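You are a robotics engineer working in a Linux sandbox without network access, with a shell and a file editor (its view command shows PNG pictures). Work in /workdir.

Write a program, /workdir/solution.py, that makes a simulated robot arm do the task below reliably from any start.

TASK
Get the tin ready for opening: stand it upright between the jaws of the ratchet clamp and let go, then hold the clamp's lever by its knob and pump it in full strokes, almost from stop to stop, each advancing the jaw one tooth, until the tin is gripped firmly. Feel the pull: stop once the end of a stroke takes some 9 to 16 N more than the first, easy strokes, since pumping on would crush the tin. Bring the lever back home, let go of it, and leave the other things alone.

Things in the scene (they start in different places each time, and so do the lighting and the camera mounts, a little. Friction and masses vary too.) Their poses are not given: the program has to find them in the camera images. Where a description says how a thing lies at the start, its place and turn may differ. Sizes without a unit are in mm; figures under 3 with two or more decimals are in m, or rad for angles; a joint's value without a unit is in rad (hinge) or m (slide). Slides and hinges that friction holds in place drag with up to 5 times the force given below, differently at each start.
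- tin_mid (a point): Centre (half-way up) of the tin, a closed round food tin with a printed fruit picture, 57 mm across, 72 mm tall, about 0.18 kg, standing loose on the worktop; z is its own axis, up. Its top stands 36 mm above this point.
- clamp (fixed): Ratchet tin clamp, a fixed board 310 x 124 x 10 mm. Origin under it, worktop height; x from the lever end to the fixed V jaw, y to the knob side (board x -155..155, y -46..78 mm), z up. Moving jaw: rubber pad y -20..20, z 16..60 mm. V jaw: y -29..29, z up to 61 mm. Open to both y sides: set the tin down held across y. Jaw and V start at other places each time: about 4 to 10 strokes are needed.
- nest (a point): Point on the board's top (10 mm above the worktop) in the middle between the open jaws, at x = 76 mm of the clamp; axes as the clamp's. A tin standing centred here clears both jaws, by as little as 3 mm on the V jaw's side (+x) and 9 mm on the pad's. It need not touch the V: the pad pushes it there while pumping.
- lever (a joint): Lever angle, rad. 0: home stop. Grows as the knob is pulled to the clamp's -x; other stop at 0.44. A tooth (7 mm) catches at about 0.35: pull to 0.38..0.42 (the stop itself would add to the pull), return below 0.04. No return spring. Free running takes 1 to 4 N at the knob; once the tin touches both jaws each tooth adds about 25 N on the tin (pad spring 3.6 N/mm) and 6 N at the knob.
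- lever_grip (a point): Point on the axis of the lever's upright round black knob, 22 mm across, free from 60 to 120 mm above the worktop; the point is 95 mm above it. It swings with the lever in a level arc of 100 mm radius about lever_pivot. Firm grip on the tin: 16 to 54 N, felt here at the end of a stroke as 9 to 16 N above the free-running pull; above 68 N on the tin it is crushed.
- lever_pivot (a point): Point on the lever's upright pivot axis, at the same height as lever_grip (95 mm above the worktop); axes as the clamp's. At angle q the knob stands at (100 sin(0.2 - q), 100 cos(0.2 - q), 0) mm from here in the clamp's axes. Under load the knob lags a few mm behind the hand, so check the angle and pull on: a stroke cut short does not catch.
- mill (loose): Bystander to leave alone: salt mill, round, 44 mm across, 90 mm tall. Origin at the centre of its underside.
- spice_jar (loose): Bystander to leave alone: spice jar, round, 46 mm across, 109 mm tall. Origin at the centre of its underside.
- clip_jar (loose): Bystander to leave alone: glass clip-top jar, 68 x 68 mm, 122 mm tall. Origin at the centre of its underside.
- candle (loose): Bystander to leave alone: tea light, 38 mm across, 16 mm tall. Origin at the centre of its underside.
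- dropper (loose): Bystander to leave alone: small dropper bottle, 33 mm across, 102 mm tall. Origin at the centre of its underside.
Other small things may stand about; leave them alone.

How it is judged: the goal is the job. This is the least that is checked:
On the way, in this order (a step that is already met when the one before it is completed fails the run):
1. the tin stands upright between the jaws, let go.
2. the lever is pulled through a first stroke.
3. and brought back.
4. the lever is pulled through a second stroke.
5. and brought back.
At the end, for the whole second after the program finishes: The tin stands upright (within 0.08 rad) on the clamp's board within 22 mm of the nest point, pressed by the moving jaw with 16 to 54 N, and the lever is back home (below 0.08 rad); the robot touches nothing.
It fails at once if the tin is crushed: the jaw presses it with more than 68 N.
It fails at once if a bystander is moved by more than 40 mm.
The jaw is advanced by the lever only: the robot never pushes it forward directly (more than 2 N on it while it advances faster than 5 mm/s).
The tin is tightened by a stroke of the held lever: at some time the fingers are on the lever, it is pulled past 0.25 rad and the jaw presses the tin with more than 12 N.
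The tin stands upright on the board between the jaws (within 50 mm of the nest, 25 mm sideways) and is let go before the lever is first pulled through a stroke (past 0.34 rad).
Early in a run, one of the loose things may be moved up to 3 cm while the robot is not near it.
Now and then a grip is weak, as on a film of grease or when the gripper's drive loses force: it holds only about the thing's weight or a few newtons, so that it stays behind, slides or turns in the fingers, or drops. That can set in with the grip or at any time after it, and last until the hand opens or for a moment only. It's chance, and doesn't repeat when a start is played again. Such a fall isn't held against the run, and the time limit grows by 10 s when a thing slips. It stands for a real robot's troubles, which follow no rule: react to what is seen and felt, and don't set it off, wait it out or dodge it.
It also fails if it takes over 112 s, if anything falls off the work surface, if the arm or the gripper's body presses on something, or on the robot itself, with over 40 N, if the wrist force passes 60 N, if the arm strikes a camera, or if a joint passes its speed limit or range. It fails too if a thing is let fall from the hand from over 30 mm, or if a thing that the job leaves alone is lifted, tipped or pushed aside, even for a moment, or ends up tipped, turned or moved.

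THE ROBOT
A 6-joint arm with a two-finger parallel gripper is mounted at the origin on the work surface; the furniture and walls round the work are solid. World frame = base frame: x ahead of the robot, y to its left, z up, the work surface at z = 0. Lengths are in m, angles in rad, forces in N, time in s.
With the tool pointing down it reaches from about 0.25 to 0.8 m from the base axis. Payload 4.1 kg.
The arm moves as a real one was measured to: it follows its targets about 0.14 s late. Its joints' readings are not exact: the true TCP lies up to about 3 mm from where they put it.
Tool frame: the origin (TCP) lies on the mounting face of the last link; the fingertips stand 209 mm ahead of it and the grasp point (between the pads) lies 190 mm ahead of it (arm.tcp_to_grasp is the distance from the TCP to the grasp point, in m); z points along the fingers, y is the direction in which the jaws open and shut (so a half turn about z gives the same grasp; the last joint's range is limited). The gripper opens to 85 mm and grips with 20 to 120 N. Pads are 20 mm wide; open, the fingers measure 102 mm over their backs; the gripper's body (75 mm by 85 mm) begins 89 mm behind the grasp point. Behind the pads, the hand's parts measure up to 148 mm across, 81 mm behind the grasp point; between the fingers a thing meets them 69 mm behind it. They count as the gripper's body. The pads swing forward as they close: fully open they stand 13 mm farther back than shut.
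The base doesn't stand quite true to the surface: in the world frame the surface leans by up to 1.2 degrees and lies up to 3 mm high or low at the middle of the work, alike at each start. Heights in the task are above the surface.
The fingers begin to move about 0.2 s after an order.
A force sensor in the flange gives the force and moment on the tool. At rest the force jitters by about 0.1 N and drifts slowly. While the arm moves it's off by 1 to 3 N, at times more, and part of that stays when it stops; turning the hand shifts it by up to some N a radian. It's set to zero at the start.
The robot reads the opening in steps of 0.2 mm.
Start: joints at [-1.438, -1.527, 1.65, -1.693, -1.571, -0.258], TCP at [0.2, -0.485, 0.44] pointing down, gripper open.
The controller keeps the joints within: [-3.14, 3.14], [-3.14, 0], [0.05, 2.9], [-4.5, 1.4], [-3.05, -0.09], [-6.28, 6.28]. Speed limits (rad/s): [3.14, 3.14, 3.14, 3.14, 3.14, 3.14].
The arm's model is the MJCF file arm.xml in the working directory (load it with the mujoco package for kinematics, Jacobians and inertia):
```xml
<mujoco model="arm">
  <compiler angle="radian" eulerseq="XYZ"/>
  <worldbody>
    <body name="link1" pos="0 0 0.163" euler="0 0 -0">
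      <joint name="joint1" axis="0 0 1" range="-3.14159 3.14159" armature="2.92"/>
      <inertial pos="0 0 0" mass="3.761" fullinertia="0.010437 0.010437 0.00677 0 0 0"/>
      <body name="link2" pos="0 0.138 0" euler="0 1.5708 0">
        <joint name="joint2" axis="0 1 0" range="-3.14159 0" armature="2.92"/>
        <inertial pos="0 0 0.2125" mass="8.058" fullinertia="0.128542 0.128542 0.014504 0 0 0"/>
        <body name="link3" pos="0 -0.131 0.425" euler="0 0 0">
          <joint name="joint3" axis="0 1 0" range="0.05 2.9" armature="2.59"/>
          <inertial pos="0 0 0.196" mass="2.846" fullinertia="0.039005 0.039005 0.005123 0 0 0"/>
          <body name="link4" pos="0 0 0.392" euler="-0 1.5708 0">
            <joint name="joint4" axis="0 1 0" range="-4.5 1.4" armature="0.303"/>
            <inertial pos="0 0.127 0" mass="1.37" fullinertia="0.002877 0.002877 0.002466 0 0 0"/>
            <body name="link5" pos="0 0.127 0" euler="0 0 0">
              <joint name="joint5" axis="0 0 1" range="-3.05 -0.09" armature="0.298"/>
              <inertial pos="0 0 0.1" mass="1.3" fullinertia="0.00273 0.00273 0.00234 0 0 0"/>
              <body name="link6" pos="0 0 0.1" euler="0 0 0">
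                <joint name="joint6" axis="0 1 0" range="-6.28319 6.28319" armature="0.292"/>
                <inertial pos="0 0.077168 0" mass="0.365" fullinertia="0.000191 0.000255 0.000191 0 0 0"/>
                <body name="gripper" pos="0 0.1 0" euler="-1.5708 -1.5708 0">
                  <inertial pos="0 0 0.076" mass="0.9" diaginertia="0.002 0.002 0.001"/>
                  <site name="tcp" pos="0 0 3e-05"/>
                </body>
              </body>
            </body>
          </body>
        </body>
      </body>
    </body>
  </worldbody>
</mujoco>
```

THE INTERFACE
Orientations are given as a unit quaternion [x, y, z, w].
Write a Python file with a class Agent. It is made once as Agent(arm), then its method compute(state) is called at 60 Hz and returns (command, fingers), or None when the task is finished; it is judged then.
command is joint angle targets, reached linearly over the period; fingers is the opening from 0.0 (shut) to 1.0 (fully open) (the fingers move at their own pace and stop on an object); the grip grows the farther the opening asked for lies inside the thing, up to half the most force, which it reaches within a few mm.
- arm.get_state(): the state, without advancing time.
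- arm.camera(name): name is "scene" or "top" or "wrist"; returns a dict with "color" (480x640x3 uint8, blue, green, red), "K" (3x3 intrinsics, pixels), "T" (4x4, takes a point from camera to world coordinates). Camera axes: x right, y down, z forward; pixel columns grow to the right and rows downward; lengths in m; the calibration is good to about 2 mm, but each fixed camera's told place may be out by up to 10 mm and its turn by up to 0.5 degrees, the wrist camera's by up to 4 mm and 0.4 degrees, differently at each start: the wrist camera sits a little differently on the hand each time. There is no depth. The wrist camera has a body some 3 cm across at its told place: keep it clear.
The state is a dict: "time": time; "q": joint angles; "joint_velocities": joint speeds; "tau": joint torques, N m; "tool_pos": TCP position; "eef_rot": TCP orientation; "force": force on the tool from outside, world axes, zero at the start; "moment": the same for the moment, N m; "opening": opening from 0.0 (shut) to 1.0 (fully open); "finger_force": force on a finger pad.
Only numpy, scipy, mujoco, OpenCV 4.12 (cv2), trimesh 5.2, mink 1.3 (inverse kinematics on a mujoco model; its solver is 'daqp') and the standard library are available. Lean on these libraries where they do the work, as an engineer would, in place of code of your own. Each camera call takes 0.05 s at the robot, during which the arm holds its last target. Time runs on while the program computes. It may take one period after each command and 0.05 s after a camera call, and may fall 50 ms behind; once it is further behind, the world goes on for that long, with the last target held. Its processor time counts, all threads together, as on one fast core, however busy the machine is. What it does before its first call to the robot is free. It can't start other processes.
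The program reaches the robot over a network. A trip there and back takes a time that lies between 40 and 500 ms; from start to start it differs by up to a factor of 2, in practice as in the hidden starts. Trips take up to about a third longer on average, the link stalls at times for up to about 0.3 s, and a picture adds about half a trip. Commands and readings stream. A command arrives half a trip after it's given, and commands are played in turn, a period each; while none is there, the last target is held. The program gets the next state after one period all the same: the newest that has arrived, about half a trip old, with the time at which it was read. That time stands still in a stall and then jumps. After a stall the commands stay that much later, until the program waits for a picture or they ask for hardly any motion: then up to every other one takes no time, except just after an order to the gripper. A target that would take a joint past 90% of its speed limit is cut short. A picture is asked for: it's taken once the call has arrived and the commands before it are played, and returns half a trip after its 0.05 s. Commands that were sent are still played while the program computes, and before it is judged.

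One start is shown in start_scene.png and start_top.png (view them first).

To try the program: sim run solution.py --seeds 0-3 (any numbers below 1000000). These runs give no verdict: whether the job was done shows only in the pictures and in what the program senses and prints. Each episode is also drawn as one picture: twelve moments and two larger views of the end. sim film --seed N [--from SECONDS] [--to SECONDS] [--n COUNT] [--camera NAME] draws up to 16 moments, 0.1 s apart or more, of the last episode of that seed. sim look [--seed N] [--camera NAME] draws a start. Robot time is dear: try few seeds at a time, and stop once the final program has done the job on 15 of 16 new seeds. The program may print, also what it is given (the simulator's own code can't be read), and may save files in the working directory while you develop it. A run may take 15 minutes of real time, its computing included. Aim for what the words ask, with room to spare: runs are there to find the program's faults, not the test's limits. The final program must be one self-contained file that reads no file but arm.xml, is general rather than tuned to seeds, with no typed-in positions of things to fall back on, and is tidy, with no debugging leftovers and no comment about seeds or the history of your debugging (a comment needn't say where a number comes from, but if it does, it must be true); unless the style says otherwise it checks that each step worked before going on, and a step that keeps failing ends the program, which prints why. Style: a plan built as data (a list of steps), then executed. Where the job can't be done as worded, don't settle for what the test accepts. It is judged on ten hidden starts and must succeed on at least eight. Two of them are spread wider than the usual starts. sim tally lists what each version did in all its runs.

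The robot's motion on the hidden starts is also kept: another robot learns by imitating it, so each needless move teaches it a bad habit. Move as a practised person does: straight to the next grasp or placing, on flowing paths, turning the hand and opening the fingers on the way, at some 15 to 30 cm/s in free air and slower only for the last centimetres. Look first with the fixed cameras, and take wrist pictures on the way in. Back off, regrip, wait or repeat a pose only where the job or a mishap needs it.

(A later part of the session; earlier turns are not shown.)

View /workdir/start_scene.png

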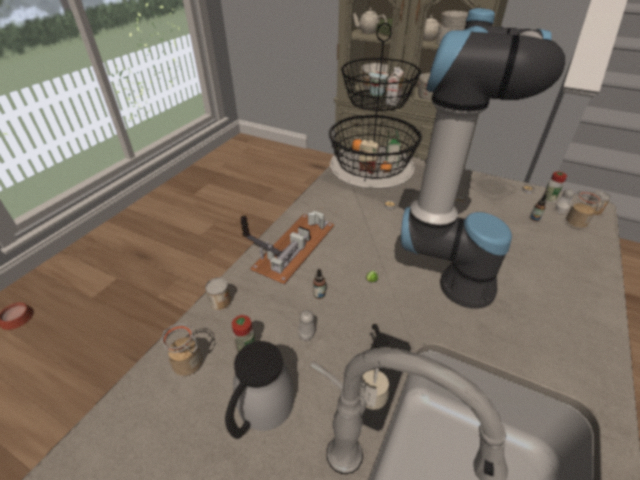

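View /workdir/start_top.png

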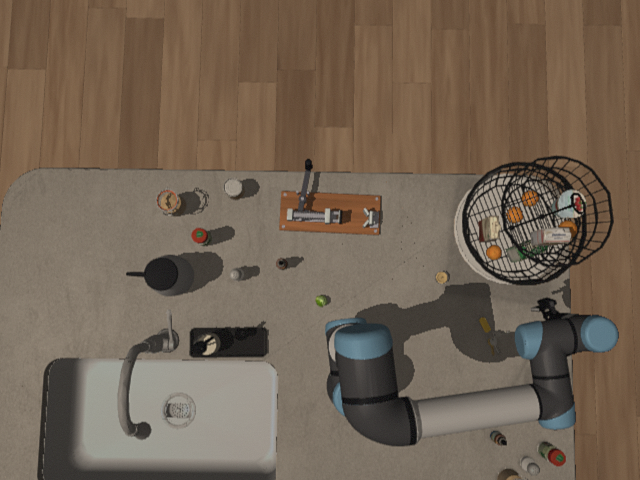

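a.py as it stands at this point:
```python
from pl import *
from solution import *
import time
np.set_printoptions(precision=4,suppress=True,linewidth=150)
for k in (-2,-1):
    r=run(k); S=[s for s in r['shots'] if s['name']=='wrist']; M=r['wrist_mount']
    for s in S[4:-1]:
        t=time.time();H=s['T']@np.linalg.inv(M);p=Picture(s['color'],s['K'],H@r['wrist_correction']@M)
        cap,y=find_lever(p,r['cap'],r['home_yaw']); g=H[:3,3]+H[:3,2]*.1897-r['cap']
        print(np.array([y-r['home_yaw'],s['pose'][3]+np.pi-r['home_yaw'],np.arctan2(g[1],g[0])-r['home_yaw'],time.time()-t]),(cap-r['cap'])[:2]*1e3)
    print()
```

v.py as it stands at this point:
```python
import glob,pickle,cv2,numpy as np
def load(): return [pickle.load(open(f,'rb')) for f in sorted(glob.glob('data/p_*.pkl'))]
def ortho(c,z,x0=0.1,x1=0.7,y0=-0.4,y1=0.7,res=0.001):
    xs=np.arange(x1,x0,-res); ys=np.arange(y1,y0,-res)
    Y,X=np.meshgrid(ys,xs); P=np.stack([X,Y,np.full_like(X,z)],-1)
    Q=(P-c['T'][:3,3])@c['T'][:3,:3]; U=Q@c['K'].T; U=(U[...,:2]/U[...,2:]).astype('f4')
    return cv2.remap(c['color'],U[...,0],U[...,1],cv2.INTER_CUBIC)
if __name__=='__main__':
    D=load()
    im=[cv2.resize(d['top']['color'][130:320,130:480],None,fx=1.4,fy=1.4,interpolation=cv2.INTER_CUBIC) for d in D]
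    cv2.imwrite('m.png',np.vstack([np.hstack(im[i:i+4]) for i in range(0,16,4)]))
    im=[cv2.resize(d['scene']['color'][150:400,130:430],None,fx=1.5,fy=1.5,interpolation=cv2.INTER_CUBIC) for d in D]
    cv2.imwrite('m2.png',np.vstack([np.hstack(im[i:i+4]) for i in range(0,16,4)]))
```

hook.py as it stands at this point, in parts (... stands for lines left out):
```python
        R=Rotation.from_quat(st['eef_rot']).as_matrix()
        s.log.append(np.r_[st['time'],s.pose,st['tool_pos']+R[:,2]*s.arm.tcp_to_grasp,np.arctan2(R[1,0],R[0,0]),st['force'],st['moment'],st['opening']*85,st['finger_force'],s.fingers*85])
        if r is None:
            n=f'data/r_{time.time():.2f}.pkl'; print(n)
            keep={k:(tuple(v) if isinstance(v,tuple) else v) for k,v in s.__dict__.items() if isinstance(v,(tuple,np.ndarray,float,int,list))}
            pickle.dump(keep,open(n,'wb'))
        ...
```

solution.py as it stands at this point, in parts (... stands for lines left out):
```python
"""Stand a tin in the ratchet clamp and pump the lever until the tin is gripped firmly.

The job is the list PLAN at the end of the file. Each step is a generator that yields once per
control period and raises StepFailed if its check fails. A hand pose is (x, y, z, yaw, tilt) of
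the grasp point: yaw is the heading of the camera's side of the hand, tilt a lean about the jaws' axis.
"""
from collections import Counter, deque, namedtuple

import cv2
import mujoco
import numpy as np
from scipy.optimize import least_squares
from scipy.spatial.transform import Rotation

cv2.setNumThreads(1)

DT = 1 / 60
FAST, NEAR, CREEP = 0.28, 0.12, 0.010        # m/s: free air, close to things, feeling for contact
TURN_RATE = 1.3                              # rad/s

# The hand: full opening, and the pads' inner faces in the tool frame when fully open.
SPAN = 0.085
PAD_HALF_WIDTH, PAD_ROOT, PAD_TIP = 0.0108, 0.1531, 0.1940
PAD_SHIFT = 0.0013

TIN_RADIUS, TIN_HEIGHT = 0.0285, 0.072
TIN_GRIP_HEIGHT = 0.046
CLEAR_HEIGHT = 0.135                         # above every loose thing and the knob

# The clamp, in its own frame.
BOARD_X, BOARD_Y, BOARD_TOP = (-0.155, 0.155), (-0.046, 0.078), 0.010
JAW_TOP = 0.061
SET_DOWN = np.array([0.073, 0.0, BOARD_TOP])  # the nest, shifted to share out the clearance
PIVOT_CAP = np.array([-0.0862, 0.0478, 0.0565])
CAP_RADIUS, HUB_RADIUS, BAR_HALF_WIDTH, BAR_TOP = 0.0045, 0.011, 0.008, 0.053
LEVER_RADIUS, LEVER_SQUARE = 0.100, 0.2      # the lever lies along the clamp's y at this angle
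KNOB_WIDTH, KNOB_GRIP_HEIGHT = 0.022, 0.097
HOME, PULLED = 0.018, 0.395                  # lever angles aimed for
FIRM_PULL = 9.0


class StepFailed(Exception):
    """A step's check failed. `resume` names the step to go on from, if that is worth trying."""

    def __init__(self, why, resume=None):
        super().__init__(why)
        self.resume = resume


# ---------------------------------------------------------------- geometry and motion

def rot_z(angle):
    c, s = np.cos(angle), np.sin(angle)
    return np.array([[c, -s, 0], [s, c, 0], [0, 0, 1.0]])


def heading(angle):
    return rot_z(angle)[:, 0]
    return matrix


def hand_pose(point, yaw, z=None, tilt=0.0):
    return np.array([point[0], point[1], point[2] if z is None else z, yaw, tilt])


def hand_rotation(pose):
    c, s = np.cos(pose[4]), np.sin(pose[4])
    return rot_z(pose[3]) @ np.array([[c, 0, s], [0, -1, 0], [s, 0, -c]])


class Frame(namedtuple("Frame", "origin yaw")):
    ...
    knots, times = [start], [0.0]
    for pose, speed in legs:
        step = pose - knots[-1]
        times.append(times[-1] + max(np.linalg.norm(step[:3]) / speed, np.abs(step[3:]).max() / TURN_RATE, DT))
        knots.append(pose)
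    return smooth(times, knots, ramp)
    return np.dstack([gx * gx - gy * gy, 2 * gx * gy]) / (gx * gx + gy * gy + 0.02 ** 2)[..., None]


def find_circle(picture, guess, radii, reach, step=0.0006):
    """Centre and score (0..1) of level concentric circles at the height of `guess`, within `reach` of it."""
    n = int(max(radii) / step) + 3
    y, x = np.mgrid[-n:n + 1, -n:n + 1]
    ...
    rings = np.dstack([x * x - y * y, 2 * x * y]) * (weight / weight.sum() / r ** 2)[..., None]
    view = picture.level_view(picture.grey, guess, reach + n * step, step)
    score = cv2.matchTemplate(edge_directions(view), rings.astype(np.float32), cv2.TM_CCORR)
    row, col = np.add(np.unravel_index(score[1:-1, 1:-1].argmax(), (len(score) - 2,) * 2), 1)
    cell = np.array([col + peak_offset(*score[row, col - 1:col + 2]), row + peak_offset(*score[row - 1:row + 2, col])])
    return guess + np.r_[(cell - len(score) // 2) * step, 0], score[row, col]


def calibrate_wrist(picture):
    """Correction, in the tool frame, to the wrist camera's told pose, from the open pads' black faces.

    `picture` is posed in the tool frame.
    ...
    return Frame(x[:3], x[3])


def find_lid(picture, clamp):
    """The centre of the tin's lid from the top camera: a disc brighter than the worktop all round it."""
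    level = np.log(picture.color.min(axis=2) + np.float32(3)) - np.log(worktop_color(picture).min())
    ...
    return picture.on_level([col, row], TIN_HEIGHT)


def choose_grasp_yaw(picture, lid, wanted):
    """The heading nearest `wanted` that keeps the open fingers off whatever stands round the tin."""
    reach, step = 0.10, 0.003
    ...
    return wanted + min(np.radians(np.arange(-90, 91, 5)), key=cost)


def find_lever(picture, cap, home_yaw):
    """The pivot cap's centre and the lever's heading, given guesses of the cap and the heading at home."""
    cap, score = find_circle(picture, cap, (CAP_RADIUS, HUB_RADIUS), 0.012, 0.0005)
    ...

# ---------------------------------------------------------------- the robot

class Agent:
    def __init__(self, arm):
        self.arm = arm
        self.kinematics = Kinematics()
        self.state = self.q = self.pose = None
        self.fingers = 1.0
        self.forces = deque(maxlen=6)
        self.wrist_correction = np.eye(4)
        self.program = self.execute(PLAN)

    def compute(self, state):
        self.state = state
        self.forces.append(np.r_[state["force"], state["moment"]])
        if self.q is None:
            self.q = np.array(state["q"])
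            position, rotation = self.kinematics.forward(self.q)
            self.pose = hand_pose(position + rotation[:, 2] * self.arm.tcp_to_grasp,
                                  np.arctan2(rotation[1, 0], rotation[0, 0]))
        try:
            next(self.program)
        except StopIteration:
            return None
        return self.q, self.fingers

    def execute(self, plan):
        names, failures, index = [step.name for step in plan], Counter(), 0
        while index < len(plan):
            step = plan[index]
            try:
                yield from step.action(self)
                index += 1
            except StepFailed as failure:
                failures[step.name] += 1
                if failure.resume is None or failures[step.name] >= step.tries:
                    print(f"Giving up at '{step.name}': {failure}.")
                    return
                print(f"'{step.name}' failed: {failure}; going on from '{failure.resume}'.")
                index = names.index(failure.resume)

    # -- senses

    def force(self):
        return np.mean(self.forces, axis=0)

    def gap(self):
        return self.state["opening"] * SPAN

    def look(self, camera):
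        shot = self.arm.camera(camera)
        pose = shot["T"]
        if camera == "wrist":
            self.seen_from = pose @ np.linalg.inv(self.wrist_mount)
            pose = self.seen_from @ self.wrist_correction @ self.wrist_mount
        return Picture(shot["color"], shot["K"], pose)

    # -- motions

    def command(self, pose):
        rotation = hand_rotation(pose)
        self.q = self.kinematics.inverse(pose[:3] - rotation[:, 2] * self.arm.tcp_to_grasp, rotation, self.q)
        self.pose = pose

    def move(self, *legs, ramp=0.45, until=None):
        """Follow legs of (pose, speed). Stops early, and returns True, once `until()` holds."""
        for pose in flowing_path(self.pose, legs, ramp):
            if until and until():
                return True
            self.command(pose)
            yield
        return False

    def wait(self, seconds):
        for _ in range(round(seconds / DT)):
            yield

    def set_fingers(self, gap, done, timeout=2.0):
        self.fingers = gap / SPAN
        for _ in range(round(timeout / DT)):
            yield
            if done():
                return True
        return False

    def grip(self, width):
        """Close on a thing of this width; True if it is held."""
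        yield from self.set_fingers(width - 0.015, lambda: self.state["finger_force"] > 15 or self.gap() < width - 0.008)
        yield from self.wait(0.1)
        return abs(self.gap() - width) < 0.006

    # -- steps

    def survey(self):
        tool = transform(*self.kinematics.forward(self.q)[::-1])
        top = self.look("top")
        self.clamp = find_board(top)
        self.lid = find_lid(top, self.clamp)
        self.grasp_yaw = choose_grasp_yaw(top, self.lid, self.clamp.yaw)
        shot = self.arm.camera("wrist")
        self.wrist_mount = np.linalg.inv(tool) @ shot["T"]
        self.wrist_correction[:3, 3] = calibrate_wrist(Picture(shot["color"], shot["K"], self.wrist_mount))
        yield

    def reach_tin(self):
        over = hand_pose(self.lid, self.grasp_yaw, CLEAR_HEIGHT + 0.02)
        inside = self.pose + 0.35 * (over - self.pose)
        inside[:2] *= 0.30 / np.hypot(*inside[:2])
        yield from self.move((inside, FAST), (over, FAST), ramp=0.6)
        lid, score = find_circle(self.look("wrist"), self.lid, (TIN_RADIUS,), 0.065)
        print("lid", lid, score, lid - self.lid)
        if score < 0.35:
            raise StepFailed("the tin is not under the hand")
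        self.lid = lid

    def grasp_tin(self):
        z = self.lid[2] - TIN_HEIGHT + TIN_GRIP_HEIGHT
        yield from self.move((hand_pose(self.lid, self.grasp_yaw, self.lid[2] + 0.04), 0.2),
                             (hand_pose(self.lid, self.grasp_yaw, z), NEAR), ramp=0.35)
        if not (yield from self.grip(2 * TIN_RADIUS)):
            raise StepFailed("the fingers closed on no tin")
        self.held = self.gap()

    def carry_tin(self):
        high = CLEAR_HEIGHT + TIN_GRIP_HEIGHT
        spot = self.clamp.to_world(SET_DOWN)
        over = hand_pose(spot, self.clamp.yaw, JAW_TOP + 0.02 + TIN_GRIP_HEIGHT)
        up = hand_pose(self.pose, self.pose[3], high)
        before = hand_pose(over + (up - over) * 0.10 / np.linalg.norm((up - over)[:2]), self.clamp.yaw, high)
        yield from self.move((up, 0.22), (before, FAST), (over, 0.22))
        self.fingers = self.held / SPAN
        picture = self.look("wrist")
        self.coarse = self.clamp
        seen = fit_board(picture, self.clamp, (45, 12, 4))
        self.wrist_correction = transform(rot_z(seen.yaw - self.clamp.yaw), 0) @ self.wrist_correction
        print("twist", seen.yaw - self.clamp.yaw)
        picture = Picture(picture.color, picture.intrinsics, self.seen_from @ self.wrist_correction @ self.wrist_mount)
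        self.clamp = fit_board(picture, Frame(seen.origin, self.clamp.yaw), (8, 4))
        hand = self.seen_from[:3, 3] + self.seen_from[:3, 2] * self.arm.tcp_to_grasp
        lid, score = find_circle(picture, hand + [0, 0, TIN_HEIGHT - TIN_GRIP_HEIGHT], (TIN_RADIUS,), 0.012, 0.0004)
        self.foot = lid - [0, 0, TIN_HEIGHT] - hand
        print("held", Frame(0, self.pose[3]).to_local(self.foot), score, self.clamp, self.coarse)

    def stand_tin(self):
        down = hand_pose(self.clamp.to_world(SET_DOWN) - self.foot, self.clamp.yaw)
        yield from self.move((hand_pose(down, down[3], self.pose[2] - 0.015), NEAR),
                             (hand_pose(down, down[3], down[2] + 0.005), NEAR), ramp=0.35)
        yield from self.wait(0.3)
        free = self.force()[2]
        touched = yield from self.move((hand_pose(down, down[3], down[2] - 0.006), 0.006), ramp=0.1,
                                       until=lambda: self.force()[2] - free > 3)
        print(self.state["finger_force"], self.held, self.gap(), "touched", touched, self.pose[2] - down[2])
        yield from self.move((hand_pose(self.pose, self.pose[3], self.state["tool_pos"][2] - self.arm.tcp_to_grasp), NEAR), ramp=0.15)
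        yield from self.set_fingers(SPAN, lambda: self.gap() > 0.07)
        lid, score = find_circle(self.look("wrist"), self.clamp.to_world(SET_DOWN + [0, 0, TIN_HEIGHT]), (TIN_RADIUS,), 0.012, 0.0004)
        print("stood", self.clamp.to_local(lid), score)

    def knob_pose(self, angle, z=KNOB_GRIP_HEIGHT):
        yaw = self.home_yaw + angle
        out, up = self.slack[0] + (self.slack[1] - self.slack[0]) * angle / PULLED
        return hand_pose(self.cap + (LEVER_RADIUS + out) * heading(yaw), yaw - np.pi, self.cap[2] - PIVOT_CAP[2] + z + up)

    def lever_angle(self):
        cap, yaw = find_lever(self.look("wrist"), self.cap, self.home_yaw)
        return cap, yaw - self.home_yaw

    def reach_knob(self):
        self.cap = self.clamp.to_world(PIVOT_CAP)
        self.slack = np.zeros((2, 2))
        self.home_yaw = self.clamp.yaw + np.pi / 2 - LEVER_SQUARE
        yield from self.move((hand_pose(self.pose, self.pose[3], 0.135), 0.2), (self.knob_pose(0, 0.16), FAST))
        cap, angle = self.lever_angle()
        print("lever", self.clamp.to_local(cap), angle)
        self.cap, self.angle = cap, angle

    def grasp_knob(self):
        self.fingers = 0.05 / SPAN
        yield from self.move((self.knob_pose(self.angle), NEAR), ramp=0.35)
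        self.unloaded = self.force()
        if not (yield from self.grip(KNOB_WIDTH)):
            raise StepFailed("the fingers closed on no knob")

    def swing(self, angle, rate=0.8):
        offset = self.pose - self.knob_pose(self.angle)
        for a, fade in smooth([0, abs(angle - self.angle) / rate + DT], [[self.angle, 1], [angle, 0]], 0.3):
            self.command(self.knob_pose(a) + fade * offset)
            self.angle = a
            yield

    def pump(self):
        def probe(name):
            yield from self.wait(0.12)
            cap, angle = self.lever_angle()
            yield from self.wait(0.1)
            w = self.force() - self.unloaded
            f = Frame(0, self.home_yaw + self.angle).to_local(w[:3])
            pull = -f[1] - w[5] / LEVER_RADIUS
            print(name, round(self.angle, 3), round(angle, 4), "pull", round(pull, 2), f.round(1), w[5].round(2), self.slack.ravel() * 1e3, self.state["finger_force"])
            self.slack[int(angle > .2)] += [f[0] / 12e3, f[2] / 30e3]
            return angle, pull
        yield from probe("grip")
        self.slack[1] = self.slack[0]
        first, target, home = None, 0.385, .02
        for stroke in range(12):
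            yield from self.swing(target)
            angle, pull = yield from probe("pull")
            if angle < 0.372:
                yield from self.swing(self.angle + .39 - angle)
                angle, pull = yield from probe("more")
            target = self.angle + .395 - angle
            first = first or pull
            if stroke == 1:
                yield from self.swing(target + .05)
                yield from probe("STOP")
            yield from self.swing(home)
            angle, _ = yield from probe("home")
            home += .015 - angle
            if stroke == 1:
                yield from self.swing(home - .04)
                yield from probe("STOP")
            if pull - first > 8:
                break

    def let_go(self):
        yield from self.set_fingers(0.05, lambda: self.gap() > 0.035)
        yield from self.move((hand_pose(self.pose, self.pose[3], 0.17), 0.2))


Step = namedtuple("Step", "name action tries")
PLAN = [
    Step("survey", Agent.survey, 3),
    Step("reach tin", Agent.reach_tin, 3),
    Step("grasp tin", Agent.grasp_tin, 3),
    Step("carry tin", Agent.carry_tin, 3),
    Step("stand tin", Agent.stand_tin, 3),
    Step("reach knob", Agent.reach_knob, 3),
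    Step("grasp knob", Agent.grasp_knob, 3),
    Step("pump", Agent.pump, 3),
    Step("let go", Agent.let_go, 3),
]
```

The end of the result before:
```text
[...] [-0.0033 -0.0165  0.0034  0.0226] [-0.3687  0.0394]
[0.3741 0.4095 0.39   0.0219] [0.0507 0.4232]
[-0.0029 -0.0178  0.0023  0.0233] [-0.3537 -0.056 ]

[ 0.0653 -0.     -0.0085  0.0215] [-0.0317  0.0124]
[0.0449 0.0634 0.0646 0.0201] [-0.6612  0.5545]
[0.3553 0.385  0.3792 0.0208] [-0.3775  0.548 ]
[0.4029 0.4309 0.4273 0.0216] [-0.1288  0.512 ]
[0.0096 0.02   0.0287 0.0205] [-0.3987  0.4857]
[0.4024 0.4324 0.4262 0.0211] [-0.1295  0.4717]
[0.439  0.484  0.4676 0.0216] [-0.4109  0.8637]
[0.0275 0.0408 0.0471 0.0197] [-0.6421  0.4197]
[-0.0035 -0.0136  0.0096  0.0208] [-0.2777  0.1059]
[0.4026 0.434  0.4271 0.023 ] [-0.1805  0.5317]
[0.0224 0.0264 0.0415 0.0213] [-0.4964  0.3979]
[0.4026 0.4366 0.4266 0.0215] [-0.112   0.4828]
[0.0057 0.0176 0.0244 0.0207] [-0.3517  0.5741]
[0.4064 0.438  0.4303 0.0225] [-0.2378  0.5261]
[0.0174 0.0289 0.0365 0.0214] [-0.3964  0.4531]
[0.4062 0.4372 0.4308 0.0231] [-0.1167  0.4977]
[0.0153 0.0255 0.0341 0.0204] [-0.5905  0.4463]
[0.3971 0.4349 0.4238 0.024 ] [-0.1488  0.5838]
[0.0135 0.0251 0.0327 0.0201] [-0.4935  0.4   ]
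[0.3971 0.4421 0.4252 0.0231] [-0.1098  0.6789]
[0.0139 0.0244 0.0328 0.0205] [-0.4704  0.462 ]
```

```bash
cd /workdir; python3 - <<'E'
s=open('solution.py').read()
def rep(a,b):
    global s
    assert a in s,a
    s=s.replace(a,b)
def between(a,b,new):
    global s
    i=s.index(a); j=s.index(b,i) if b else len(s); s=s[:i]+new+s[j:]
between('"""Stand a tin','# ---------------------------------------------------------------- geometry','''"""Stand a tin in the ratchet clamp and pump the lever until the tin is gripped firmly.

The job is the list PLAN at the end of the file. Each step is a generator that yields once per
control period and raises StepFailed if its check fails; its recovery then names the step to go on from.
A hand pose is (x, y, z, yaw) of the grasp point, fingers down; yaw is the heading of the camera's side.
"""
from collections import Counter, deque, namedtuple

import cv2
import mujoco
import numpy as np
from scipy.optimize import least_squares

cv2.setNumThreads(1)

DT = 1 / 60
FAST, BRISK, NEAR, CREEP = 0.28, 0.20, 0.12, 0.006    # m/s, from free air down to feeling for contact
TURN_RATE, LEVER_RATE = 1.7, 0.9                      # rad/s
MAX_TRIES = 4

# The hand. The pads' inner faces are given in the tool frame, fully open.
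SPAN = 0.085
PAD_HALF_WIDTH, PAD_ROOT, PAD_TIP, PAD_SHIFT = 0.0108, 0.1531, 0.1940, 0.0013
SQUEEZE = 0.003                               # how far inside a thing the fingers are ordered
FIRM_GRIP, NO_GRIP = 15.0, 0.2                # N on a pad

TIN_RADIUS, TIN_HEIGHT = 0.0285, 0.072
TIN_GRIP_HEIGHT, TIN_OPENING = 0.048, 0.070
CLEAR_HEIGHT = 0.135                          # above every loose thing and the knob
HOVER_HEIGHT = CLEAR_HEIGHT + 0.022           # of the grasp point, with the fingers empty

# The clamp, in its own frame.
BOARD_X, BOARD_Y, BOARD_TOP = (-0.155, 0.155), (-0.046, 0.078), 0.010
JAW_TOP = 0.061
SET_DOWN = np.array([0.073, 0.0, BOARD_TOP])  # the nest, shifted to share out the clearance
PIVOT_CAP = np.array([-0.0862, 0.046, 0.0565])
CAP_RADIUS, HUB_RADIUS, BAR_HALF_WIDTH, BAR_TOP = 0.0045, 0.011, 0.008, 0.053
LEVER_RADIUS, LEVER_SQUARE = 0.100, 0.2       # the lever lies along the clamp's y at this angle
KNOB_WIDTH, KNOB_GRIP_HEIGHT, KNOB_OPENING = 0.022, 0.097, 0.055

# Pumping.
HOME, HOME_LIMIT = 0.02, 0.04                 # lever angle aimed for, and the most accepted
PULLED, PULLED_LIMIT = 0.405, 0.382           # lever angle aimed for, and the least accepted
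LEAD = 0.012                                  # usual lead of the hand's angle over the lever's, at rest
PLAY = 0.012                                  # further lead, in the direction of motion
PULL_PER_RAD = 21.0                           # growth of the pull along a stroke against the pad spring
FIRM_PULL = 7.5
SIDE_STIFFNESS = np.array([12e3, 30e3])       # N/m, along the lever and upwards, taken on the high side
MAX_STROKES, MAX_KNOB_FORCE = 15, 32.0


class StepFailed(Exception):
    """A step's check failed."""


''')
rep('''def hand_pose(point, yaw, z=None, tilt=0.0):
    return np.array([point[0], point[1], point[2] if z is None else z, yaw, tilt])


def hand_rotation(pose):
    c, s = np.cos(pose[4]), np.sin(pose[4])
    return rot_z(pose[3]) @ np.array([[c, 0, s], [0, -1, 0], [s, 0, -c]])
''','''def hand_pose(point, yaw, z=None):
    return np.array([point[0], point[1], point[2] if z is None else z, yaw])
''')
rep("np.abs(step[3:]).max()","abs(step[3])")
rep('''def find_circle(picture, guess, radii, reach, step=0.0006):
    """Centre and score (0..1) of level concentric circles at the height of `guess`, within `reach` of it."""''',
'''def find_circle(picture, guess, radii, reach, step, fill=None):
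    """Centre and score (0..1) of level concentric circles at the height of `guess`, within `reach` of it.

    If the mask `fill` is given, it must cover the inside of the circles.
    """''')
rep('''    row, col = np.add(np.unravel''','''    if fill is not None:
        view = np.nan_to_num(picture.level_view(fill.astype(np.float32), guess, reach + n * step, step))
        score *= np.clip(5 * cv2.blur(view, (n + 3, n + 3))[n:-n, n:-n] - 3, 0, 1)
    row, col = np.add(np.unravel''')
rep('''"""Correction, in the tool frame, to the wrist camera's told pose, from''','''"""Shift, in the tool frame, that puts the wrist camera's told pose right, from''')
rep('''def find_lid(picture, clamp):''','''def find_lid_from_top(picture):''')
between("def choose_grasp_yaw","def find_lever",'''def find_lid(picture, guess, reach):
    """The centre of the tin's lid in a wrist picture, or None: a circle of its size round plain grey."""
    grey = (np.abs(picture.redness()) < 0.2) & (cv2.blur(picture.grey, (5, 5)) > 22)
    lid, score = find_circle(picture, guess, (TIN_RADIUS,), reach, max(0.0005, reach / 110), grey)
    return lid if score > 0.42 else None


def find_held_lid(picture, usual):
    """The centre of the held tin's lid, which may have slid down from its `usual` place; or None."""
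    def fit(drop):
        lid, score = find_circle(picture, usual - [0, 0, drop], (TIN_RADIUS,), 0.004, 0.0005)
        return score - 0.08 * (drop > 0), tuple(lid)

    score, lid = fit(0)
    if score < 0.7:
        score, lid = max(fit(drop) for drop in np.arange(0, 0.04, 0.003))
    return np.array(lid) if score > 0.4 else None


def find_clutter(picture, lid):
    """Points, at the lid's height, of the things that stand round the tin in the top picture."""
    reach, step = 0.17, 0.003
    view = picture.level_view(picture.color.astype(np.float32) + 3, lid, reach, step)
    ratio = cv2.blur(np.nan_to_num(np.log(view / worktop_color(picture))), (2, 2))
    y, x = (np.indices(ratio.shape[:2]) - len(ratio) // 2) * step
    tin = np.hypot(x, y) < TIN_RADIUS + 0.008

    def disc(size):
        return cv2.getStructuringElement(cv2.MORPH_ELLIPSE, (size, size))

    tinted = (np.ptp(ratio, axis=2) > 0.16).astype(np.uint8)
    floor = cv2.dilate(cv2.morphologyEx(tinted, cv2.MORPH_OPEN, disc(31)), disc(7))
    colored = (np.ptp(ratio, axis=2) > 0.35) & (floor == 0)
    black = ratio.max(axis=2) < -1.0
    shiny = cv2.dilate(((ratio[..., 0] > 0.10) & ~tin).astype(np.uint8), disc(11)) > 0
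    solid = (colored | black | shiny) & (np.hypot(x, y) > TIN_RADIUS + 0.016)
    return lid + np.c_[x[solid], y[solid], np.zeros(solid.sum())]


def choose_grasp_yaw(clutter, places, wanted):
    """The heading nearest `wanted` that keeps the open fingers off the clutter, at each of the tin's places."""
    def cost(turn):
        across, along, _ = np.abs(np.vstack([Frame(p, wanted + turn).to_local(clutter) for p in places])).T
        gap = np.hypot(np.maximum(across - 0.016, 0), np.maximum(along - 0.056, 0))
        return np.sum(np.clip(1 - gap / 0.03, 0, 1) ** 2) / len(places) + 6 * abs(turn)

    return wanted + min(np.radians(np.arange(-90, 91, 5)), key=cost)


''')
between("class Agent:",None,'''class Agent:
    def __init__(self, arm):
        self.arm = arm
        self.kinematics = Kinematics()
        self.program = self.execute(PLAN)
        self.state = self.q = self.pose = None
        self.opening = SPAN
        self.wrenches, self.pad_forces = deque(maxlen=6), deque(maxlen=4)
        # The wrist camera: its told mount, the correction to it, and the tool's pose at the last picture.
        self.wrist_mount, self.wrist_correction, self.seen_from = None, np.eye(4), None
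        # The tin: its lid's centre, where the top camera saw it, and its foot from the grasp point.
        self.lid = self.lid_from_top = self.foot = None
        self.clutter = self.grasp_yaw = None
        # The clamp: its frame, the pivot cap's centre and the lever's heading at home.
        self.clamp = self.cap = self.home_yaw = None
        # Pumping: the hand's angle on the arc, those for the stroke's two ends, and the arc's corrections there.
        self.angle = None
        self.home_angle, self.pulled_angle = HOME + LEAD - PLAY / 2, PULLED + LEAD + PLAY
        self.slack = np.zeros((2, 2))
        self.unloaded, self.pulls, self.returning = None, [], False

    def compute(self, state):
        self.state = state
        self.wrenches.append(np.r_[state["force"], state["moment"]])
        self.pad_forces.append(state["finger_force"])
        if self.q is None:
            self.q = np.array(state["q"])
            self.pose = self.measured_pose()
        try:
            next(self.program)
        except StopIteration:
            return None
        return self.q, self.opening / SPAN

    def execute(self, plan):
        names, failures, index = [step.name for step in plan], Counter(), 0
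        while index < len(plan):
            step = plan[index]
            try:
                yield from step.action(self)
                index += 1
                continue
            except StepFailed as failure:
                print(f"'{step.name}' failed: {failure}.")
            failures[step.name] += 1
            try:
                if failures[step.name] >= MAX_TRIES:
                    raise StepFailed("it keeps failing")
                index = names.index((yield from step.recovery(self))) if step.recovery else index
            except StepFailed as failure:
                print(f"Giving up at '{step.name}': {failure}.")
                return

    # -- senses

    def measured_pose(self):
        position, rotation = self.kinematics.forward(self.state["q"])
        return hand_pose(position + rotation[:, 2] * self.arm.tcp_to_grasp, np.arctan2(rotation[1, 0], rotation[0, 0]))

    def wrench(self):
        return np.mean(self.wrenches, axis=0)

    def gap(self):
        return self.state["opening"] * SPAN

    def fingers_empty(self):
        return max(self.pad_forces) < NO_GRIP

    def grip_weak(self):
        return max(self.pad_forces) < FIRM_GRIP

    def look(self, camera="wrist"):
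        shot = self.arm.camera(camera)
        if camera != "wrist":
            return Picture(shot["color"], shot["K"], shot["T"])
        self.seen_from = shot["T"] @ np.linalg.inv(self.wrist_mount)
        return self.wrist_picture(shot["color"], shot["K"])

    def wrist_picture(self, color, intrinsics):
        return Picture(color, intrinsics, self.seen_from @ self.wrist_correction @ self.wrist_mount)

    def locate_lid(self, picture, reach):
        """The standing tin's lid near where it was last known, on the worktop or on the board."""
        lid = find_lid(picture, np.r_[self.lid[:2], TIN_HEIGHT], reach)
        x, y, _ = self.clamp.to_local(self.lid if lid is None else lid)
        if BOARD_X[0] < x < BOARD_X[1] and BOARD_Y[0] < y < BOARD_Y[1]:
            lid = find_lid(picture, np.r_[self.lid[:2], self.clamp.origin[2] + BOARD_TOP + TIN_HEIGHT], reach)
        if lid is None:
            raise StepFailed("no upright tin is seen under the hand")
        return lid

    def lever_angle(self):
        """The lever's angle, from a picture taken once the arm has come to rest."""
        yield from self.wait(0.1)
        return find_lever(self.look(), self.cap, self.home_yaw)[1] - self.home_yaw

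    # -- motions

    def command(self, pose):
        rotation = rot_z(pose[3]) @ np.diag([1.0, -1, -1])
        self.q = self.kinematics.inverse(pose[:3] - rotation[:, 2] * self.arm.tcp_to_grasp, rotation, self.q)
        self.pose = pose

    def move(self, *legs, ramp=0.45, until=None):
        """Follow legs of (pose, speed). Stops early, and returns True, once `until()` holds."""
        for pose in flowing_path(self.pose, legs, ramp):
            if until and until():
                return True
            self.command(pose)
            yield
        return False

    def raised_to(self, z):
        return hand_pose(self.pose, self.pose[3], z)

    def wait(self, seconds, until=None):
        for _ in range(round(seconds / DT)):
            yield
            if until and until():
                return True
        return False

    def grip(self, width, name):
        self.opening = width - SQUEEZE
        yield from self.wait(1.5, until=lambda: min(self.pad_forces) > FIRM_GRIP)
        if self.grip_weak() or abs(self.gap() - width) > 0.006:
            raise StepFailed(f"the fingers have no firm hold of the {name}")

    def release(self, opening):
        """Open the fingers, and wait until they are clear of what they held."""
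        self.opening = opening
        if not (yield from self.wait(2.0, until=lambda: self.gap() > opening - 0.008)):
            raise StepFailed("the fingers do not open")

    def knob_pose(self, angle, z=KNOB_GRIP_HEIGHT):
        """The hand on the knob's arc, jaws across the lever and camera over the pivot."""
        yaw = self.home_yaw + angle
        out, up = self.slack[0] + (self.slack[1] - self.slack[0]) * angle / PULLED
        knob = self.cap + (LEVER_RADIUS + out) * heading(yaw)
        return hand_pose(knob, yaw - np.pi, self.cap[2] - PIVOT_CAP[2] + z + up)

    def swing(self, angle):
        """Take the held knob along its arc."""
        offset = self.pose - self.knob_pose(self.angle)
        duration = abs(angle - self.angle) / LEVER_RATE + DT
        for self.angle, fade in smooth([0, duration], [[self.angle, 1], [angle, 0]], 0.3):
            self.command(self.knob_pose(self.angle) + fade * offset)
            yield
            if self.grip_weak():
                raise StepFailed("the grip on the knob gave way")
            if np.linalg.norm((self.wrench() - self.unloaded)[:3]) > MAX_KNOB_FORCE:
                raise StepFailed("the lever resists too much")

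    def feel_knob(self, end):
        """The pull on the lever, as a force at the knob. Eases the arc at this end (0 or 1) to shed side forces."""
        yield from self.wait(self.wrenches.maxlen * DT)
        wrench = self.wrench() - self.unloaded
        along, across, up = Frame(0, self.home_yaw + self.angle).to_local(wrench[:3])
        self.slack[end] += np.array([along, up]) / SIDE_STIFFNESS
        return -across - wrench[5] / LEVER_RADIUS

    def pull_lever(self):
        """Pull through to the end of the stroke, and note the pull there."""
        for _ in range(MAX_TRIES):
            yield from self.swing(self.pulled_angle)
            angle = yield from self.lever_angle()
            if self.angle - angle > 0.1:
                break
            self.pulled_angle += PULLED - angle
            if angle >= PULLED_LIMIT:
                self.pulls.append((yield from self.feel_knob(1)) + PULL_PER_RAD * (PULLED - angle) * bool(self.pulls))
                return
        raise StepFailed("the lever stays behind the hand")

    def return_lever(self):
        """Bring the lever home, and see that it is."""
        for _ in range(MAX_TRIES):
            yield from self.swing(self.home_angle)
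            angle = yield from self.lever_angle()
            if angle - self.angle > 0.1:
                break
            self.home_angle += HOME - angle
            if angle <= HOME_LIMIT:
                yield from self.feel_knob(0)
                return
        raise StepFailed("the lever does not come home")

    def extra_pull(self):
        """How much more the last stroke took than the free-running ones, which the last three may not be."""
        return self.pulls[-1] - np.median(self.pulls[:-3] or self.pulls[:1]) if self.pulls else 0.0

    # -- steps

    def survey(self):
        top = self.look("top")
        self.clamp = find_board(top)
        self.lid = self.lid_from_top = find_lid_from_top(top)
        self.clutter = find_clutter(top, self.lid)
        self.grasp_yaw = choose_grasp_yaw(self.clutter, [self.lid], self.clamp.yaw)
        shot = self.arm.camera("wrist")
        position, rotation = self.kinematics.forward(self.state["q"])
        self.wrist_mount = np.linalg.inv(transform(rotation, position)) @ shot["T"]
        self.wrist_correction[:3, 3] = calibrate_wrist(Picture(shot["color"], shot["K"], self.wrist_mount))
        yield

    def reach_tin(self):
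        """Swing over to the tin, bowing towards the base to clear the tall basket beside the start."""
        over = hand_pose(self.lid, self.grasp_yaw, HOVER_HEIGHT)
        bow = self.pose + 0.35 * (over - self.pose)
        bow[:2] *= 0.30 / np.hypot(*bow[:2])
        self.opening = TIN_OPENING
        yield from self.move((bow, FAST), (over, FAST), ramp=0.6)

    def grasp_tin(self):
        self.lid = self.locate_lid(self.look(), 0.065)
        if self.lid[2] > TIN_HEIGHT + BOARD_TOP / 2:
            self.grasp_yaw = self.clamp.yaw
        elif np.linalg.norm(self.lid - self.lid_from_top) > 0.015:
            # Either the tin was moved or the top camera is off: keep clear in both cases.
            self.grasp_yaw = choose_grasp_yaw(self.clutter, [self.lid, self.lid_from_top], self.grasp_yaw)
        yield from self.move((hand_pose(self.lid, self.grasp_yaw, CLEAR_HEIGHT), BRISK),
                             (hand_pose(self.lid, self.grasp_yaw, self.lid[2] + 0.01), BRISK),
                             (hand_pose(self.lid, self.grasp_yaw, self.lid[2] - TIN_HEIGHT + TIN_GRIP_HEIGHT), NEAR),
                             ramp=0.35)
        yield from self.grip(2 * TIN_RADIUS, "tin")

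    def carry_tin(self):
        over = hand_pose(self.clamp.to_world(SET_DOWN), self.clamp.yaw, JAW_TOP + 0.028 + TIN_GRIP_HEIGHT)
        up = self.raised_to(CLEAR_HEIGHT + TIN_GRIP_HEIGHT)
        distance = np.linalg.norm((up - over)[:2])
        legs = [(up, BRISK), (hand_pose(over + (up - over) * 0.1 / distance, over[3], up[2]), FAST)] if distance > 0.1 \\
            else [(self.raised_to(over[2]), BRISK)]
        if (yield from self.move(*legs, (over, BRISK), until=self.fingers_empty)):
            raise StepFailed("the tin slipped out")

    def sight_nest(self):
        """From one picture, find both the clamp and the tin in the hand."""
        picture = self.look()
        seen = fit_board(picture, self.clamp, (45, 12, 4))
        # The top camera gives the clamp's heading best; the difference is a turn of the hand on its axis.
        self.wrist_correction = transform(rot_z(seen.yaw - self.clamp.yaw), 0) @ self.wrist_correction
        picture = self.wrist_picture(picture.color, picture.intrinsics)
        self.clamp = fit_board(picture, Frame(seen.origin, self.clamp.yaw), (8, 4))
        hand = self.seen_from[:3, 3] + self.seen_from[:3, 2] * self.arm.tcp_to_grasp
        lid = find_held_lid(picture, hand + [0, 0, TIN_HEIGHT - TIN_GRIP_HEIGHT])
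        yield
        if lid is None or self.fingers_empty():
            raise StepFailed("the tin is not seen in the hand")
        self.foot = lid - [0, 0, TIN_HEIGHT] - hand

    def stand_tin(self):
        down = hand_pose(self.clamp.to_world(SET_DOWN) - self.foot, self.clamp.yaw)
        lowest = self.clamp.origin[2] + BOARD_TOP + TIN_GRIP_HEIGHT - 0.005
        free = self.wrench()[2]

        def landed():
            return self.measured_pose()[2] < down[2] + 0.005

        def stop():
            return self.fingers_empty() or self.wrench()[2] - free > (3.5 if landed() else 12)

        yield from self.move((hand_pose(down, down[3], self.pose[2] - 0.012), NEAR),
                             (hand_pose(down, down[3], down[2] + 0.003), NEAR),
                             (hand_pose(down, down[3], lowest), CREEP), ramp=0.35, until=stop)
        if self.fingers_empty() or not landed():
            raise StepFailed("the tin did not reach the board in the fingers")
        self.opening = TIN_OPENING + 0.006
        yield from self.move((self.raised_to(self.measured_pose()[2]), NEAR), ramp=0.12)
        yield from self.release(self.opening)
        self.lid = self.clamp.to_world(SET_DOWN + [0, 0, TIN_HEIGHT])
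        lid = find_lid(self.look(), self.lid, 0.02)
        if lid is None or not self.in_nest(lid):
            raise StepFailed("the tin does not stand in the nest")

    def in_nest(self, lid):
        x, y, _ = self.clamp.to_local(lid) - SET_DOWN
        return abs(x) < 0.015 and abs(y) < 0.008

    def reach_knob(self):
        self.cap = self.clamp.to_world(PIVOT_CAP)
        self.home_yaw = self.clamp.yaw + np.pi / 2 - LEVER_SQUARE
        yield from self.move((self.raised_to(max(self.pose[2], CLEAR_HEIGHT)), BRISK),
                             (self.knob_pose(HOME_LIMIT, HOVER_HEIGHT), FAST))

    def grasp_knob(self):
        self.opening = KNOB_OPENING
        self.cap, yaw = find_lever(self.look(), self.cap, self.home_yaw)
        self.angle = yaw - self.home_yaw + LEAD
        yield from self.move((self.knob_pose(self.angle), NEAR), ramp=0.35)
        if self.unloaded is None:
            self.unloaded = self.wrench()
        yield from self.grip(KNOB_WIDTH, "knob")

    def pump(self):
        while self.extra_pull() < FIRM_PULL:
            if len(self.pulls) >= MAX_STROKES:
                raise StepFailed("the pull does not grow")
            if self.returning:
                # The first return is watched, which fixes the hand's angle for the others.
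                yield from self.return_lever() if len(self.pulls) == 1 else self.swing(self.home_angle)
            self.returning = False
            yield from self.pull_lever()
            self.returning = True
        print(f"The tin is firm after {len(self.pulls)} strokes: the last took {self.extra_pull():.1f} N more.")

    def let_go(self):
        yield from self.release(KNOB_WIDTH + 0.018)
        yield from self.move((self.raised_to(HOVER_HEIGHT), BRISK))

    # -- recoveries

    def recover_tin(self):
        """Get back over the tin, wherever it is now."""
        if self.pose[2] > TIN_GRIP_HEIGHT + 0.025 and not self.fingers_empty():
            return "carry tin"
        self.lid = self.measured_pose()[:3]
        yield from self.release(SPAN)
        yield from self.move((self.raised_to(max(self.pose[2], HOVER_HEIGHT)), BRISK),
                             (hand_pose(self.lid, self.pose[3], max(self.pose[2], HOVER_HEIGHT)), BRISK))
        try:
            self.lid = self.locate_lid(self.look(), 0.08)
        except StepFailed:
            yield from self.move((self.raised_to(0.28), FAST))
            self.lid = self.locate_lid(self.look(), 0.20)
        if self.in_nest(self.lid):
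            return "reach knob"
        self.opening = TIN_OPENING
        yield from self.move((hand_pose(self.lid, self.pose[3], HOVER_HEIGHT), BRISK))
        return "grasp tin"

    def recover_knob(self):
        """Open the fingers, for a fresh grip wherever the lever is now."""
        if len(self.pulls) >= MAX_STROKES:
            raise StepFailed("the jaw never meets the tin")
        yield from self.release(KNOB_OPENING)
        return "grasp knob"


Step = namedtuple("Step", "name action recovery")

PLAN = [
    Step("survey", Agent.survey, None),
    Step("reach tin", Agent.reach_tin, None),
    Step("grasp tin", Agent.grasp_tin, Agent.recover_tin),
    Step("carry tin", Agent.carry_tin, Agent.recover_tin),
    Step("sight nest", Agent.sight_nest, Agent.recover_tin),
    Step("stand tin", Agent.stand_tin, Agent.recover_tin),
    Step("reach knob", Agent.reach_knob, None),
    Step("grasp knob", Agent.grasp_knob, Agent.recover_knob),
    Step("pump", Agent.pump, Agent.recover_knob),
    Step("bring lever home", Agent.return_lever, Agent.recover_knob),
    Step("let go", Agent.let_go, None),
]
''')
rep(" + PULL_PER_RAD * (PULLED - angle) * bool(self.pulls))"," + PULL_PER_RAD * (PULLED - angle))")
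open('solution.py','w').write(s)
E
cat > hook.py <<'E'

import pickle,time,traceback
from scipy.spatial.transform import Rotation
np.set_printoptions(precision=4,suppress=True,linewidth=150)
class _Arm:
    def __init__(s,arm,o): s.a=arm; s.o=o; s.tcp_to_grasp=arm.tcp_to_grasp
    def get_state(s): return s.a.get_state()
    def camera(s,n):
        r=s.a.camera(n); s.o.shots.append(dict(r,name=n,i=len(s.o.log),pose=s.o.pose)); return r
_A=Agent; _fc=find_circle; _scores=[]
def find_circle(*a):
    r=_fc(*a); _scores.append(round(float(r[1]),2)); return r
class Agent(_A):
    def __init__(s,arm):
        s.shots=[];s.log=[];s.ang=[];s.raw=[]; super().__init__(_Arm(arm,s)); s.program=s.chain(s.program)
    def lever_angle(s):
        a=yield from super().lever_angle(); s.ang.append(a); return a
    def feel_knob(s,e):
        a=yield from super().feel_knob(e); s.raw.append(a); return a
    def in_nest(s,l): print('nest',(s.clamp.to_local(l)*1e3).round(1),'foot',(Frame(0,s.clamp.yaw).to_local(s.foot)*1e3).round(1) if s.foot is not None else '','moved',s.moved); return super().in_nest(l)
    def locate_lid(s,*a):
        r=super().locate_lid(*a); s.moved=((r-s.lid)*1e3).round(); return r
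    def chain(s,p):
        yield from p
        s.tend=s.state['time']
        print('t',s.tend,'turn',round(s.grasp_yaw-s.clamp.yaw,2),'ang',np.round(s.ang,3),'\npulls',np.round(s.pulls,1),'raw',np.round(s.raw,1),'\nscores',_scores)
        if INSPECT:
            yield from s.move((s.raised_to(.17),.2),(hand_pose(s.clamp.to_world([-.03,0,.14]),s.clamp.yaw),.3))
            yield from s.wait(.2); s.look('wrist')
    def compute(s,st):
        try: r=super().compute(st)
        except Exception: print(traceback.format_exc()); r=None
        R=Rotation.from_quat(st['eef_rot']).as_matrix()
        s.log.append(np.r_[st['time'],s.pose,0,st['tool_pos']+R[:,2]*s.arm.tcp_to_grasp,np.arctan2(R[1,0],R[0,0]),st['force'],st['moment'],st['opening']*85,st['finger_force'],s.opening*1e3])
        if r is None:
            n=f'data/r_{time.time():.2f}.pkl'; print(n)
            keep={k:(tuple(v) if isinstance(v,tuple) else v) for k,v in s.__dict__.items() if isinstance(v,(tuple,np.ndarray,float,int,list))}
            pickle.dump(keep,open(n,'wb'))
        return r
E
sed -i 's/^            yield from s.move((s.raised_to(.17)/            s.opening=.085\n&/' hook.py
cat > a.py <<'E'
from v import *
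from solution import *
out=[]
for d in load():
    P=lambda c:Picture(c['color'],c['K'],c['T']); top=P(d['top'])
    cl=find_board(top); lid=find_lid_from_top(top); C=find_clutter(top,lid); y=choose_grasp_yaw(C,[lid],cl.yaw); print(round(y-cl.yaw,2),end=' ')
    im=cv2.resize(top.color,None,fx=2,fy=2,interpolation=cv2.INTER_CUBIC)
    u=lambda p:np.round(top.project(p)*2+.5).astype('i4')
    cv2.polylines(im,[u(Frame(lid,y).to_world([[.015,.056,0],[-.015,.056,0],[-.015,-.056,0],[.015,-.056,0]]))],True,(0,255,0))
    for p in u(C): im[p[1],p[0]]=(255,0,255)
    out.append(cv2.resize(im[300:600,280:660],None,fx=1.3,fy=1.3))
cv2.imwrite('m.png',np.vstack([np.hstack(out[i:i+4]) for i in range(0,16,4)]))
E
python3 a.py
```

View /workdir/m.png

```text
0.0 0.0 0.52 -0.35 0.0 0.0 0.0 0.0 0.0 0.0 0.0 0.0 0.0 0.0 0.0 0.0
```

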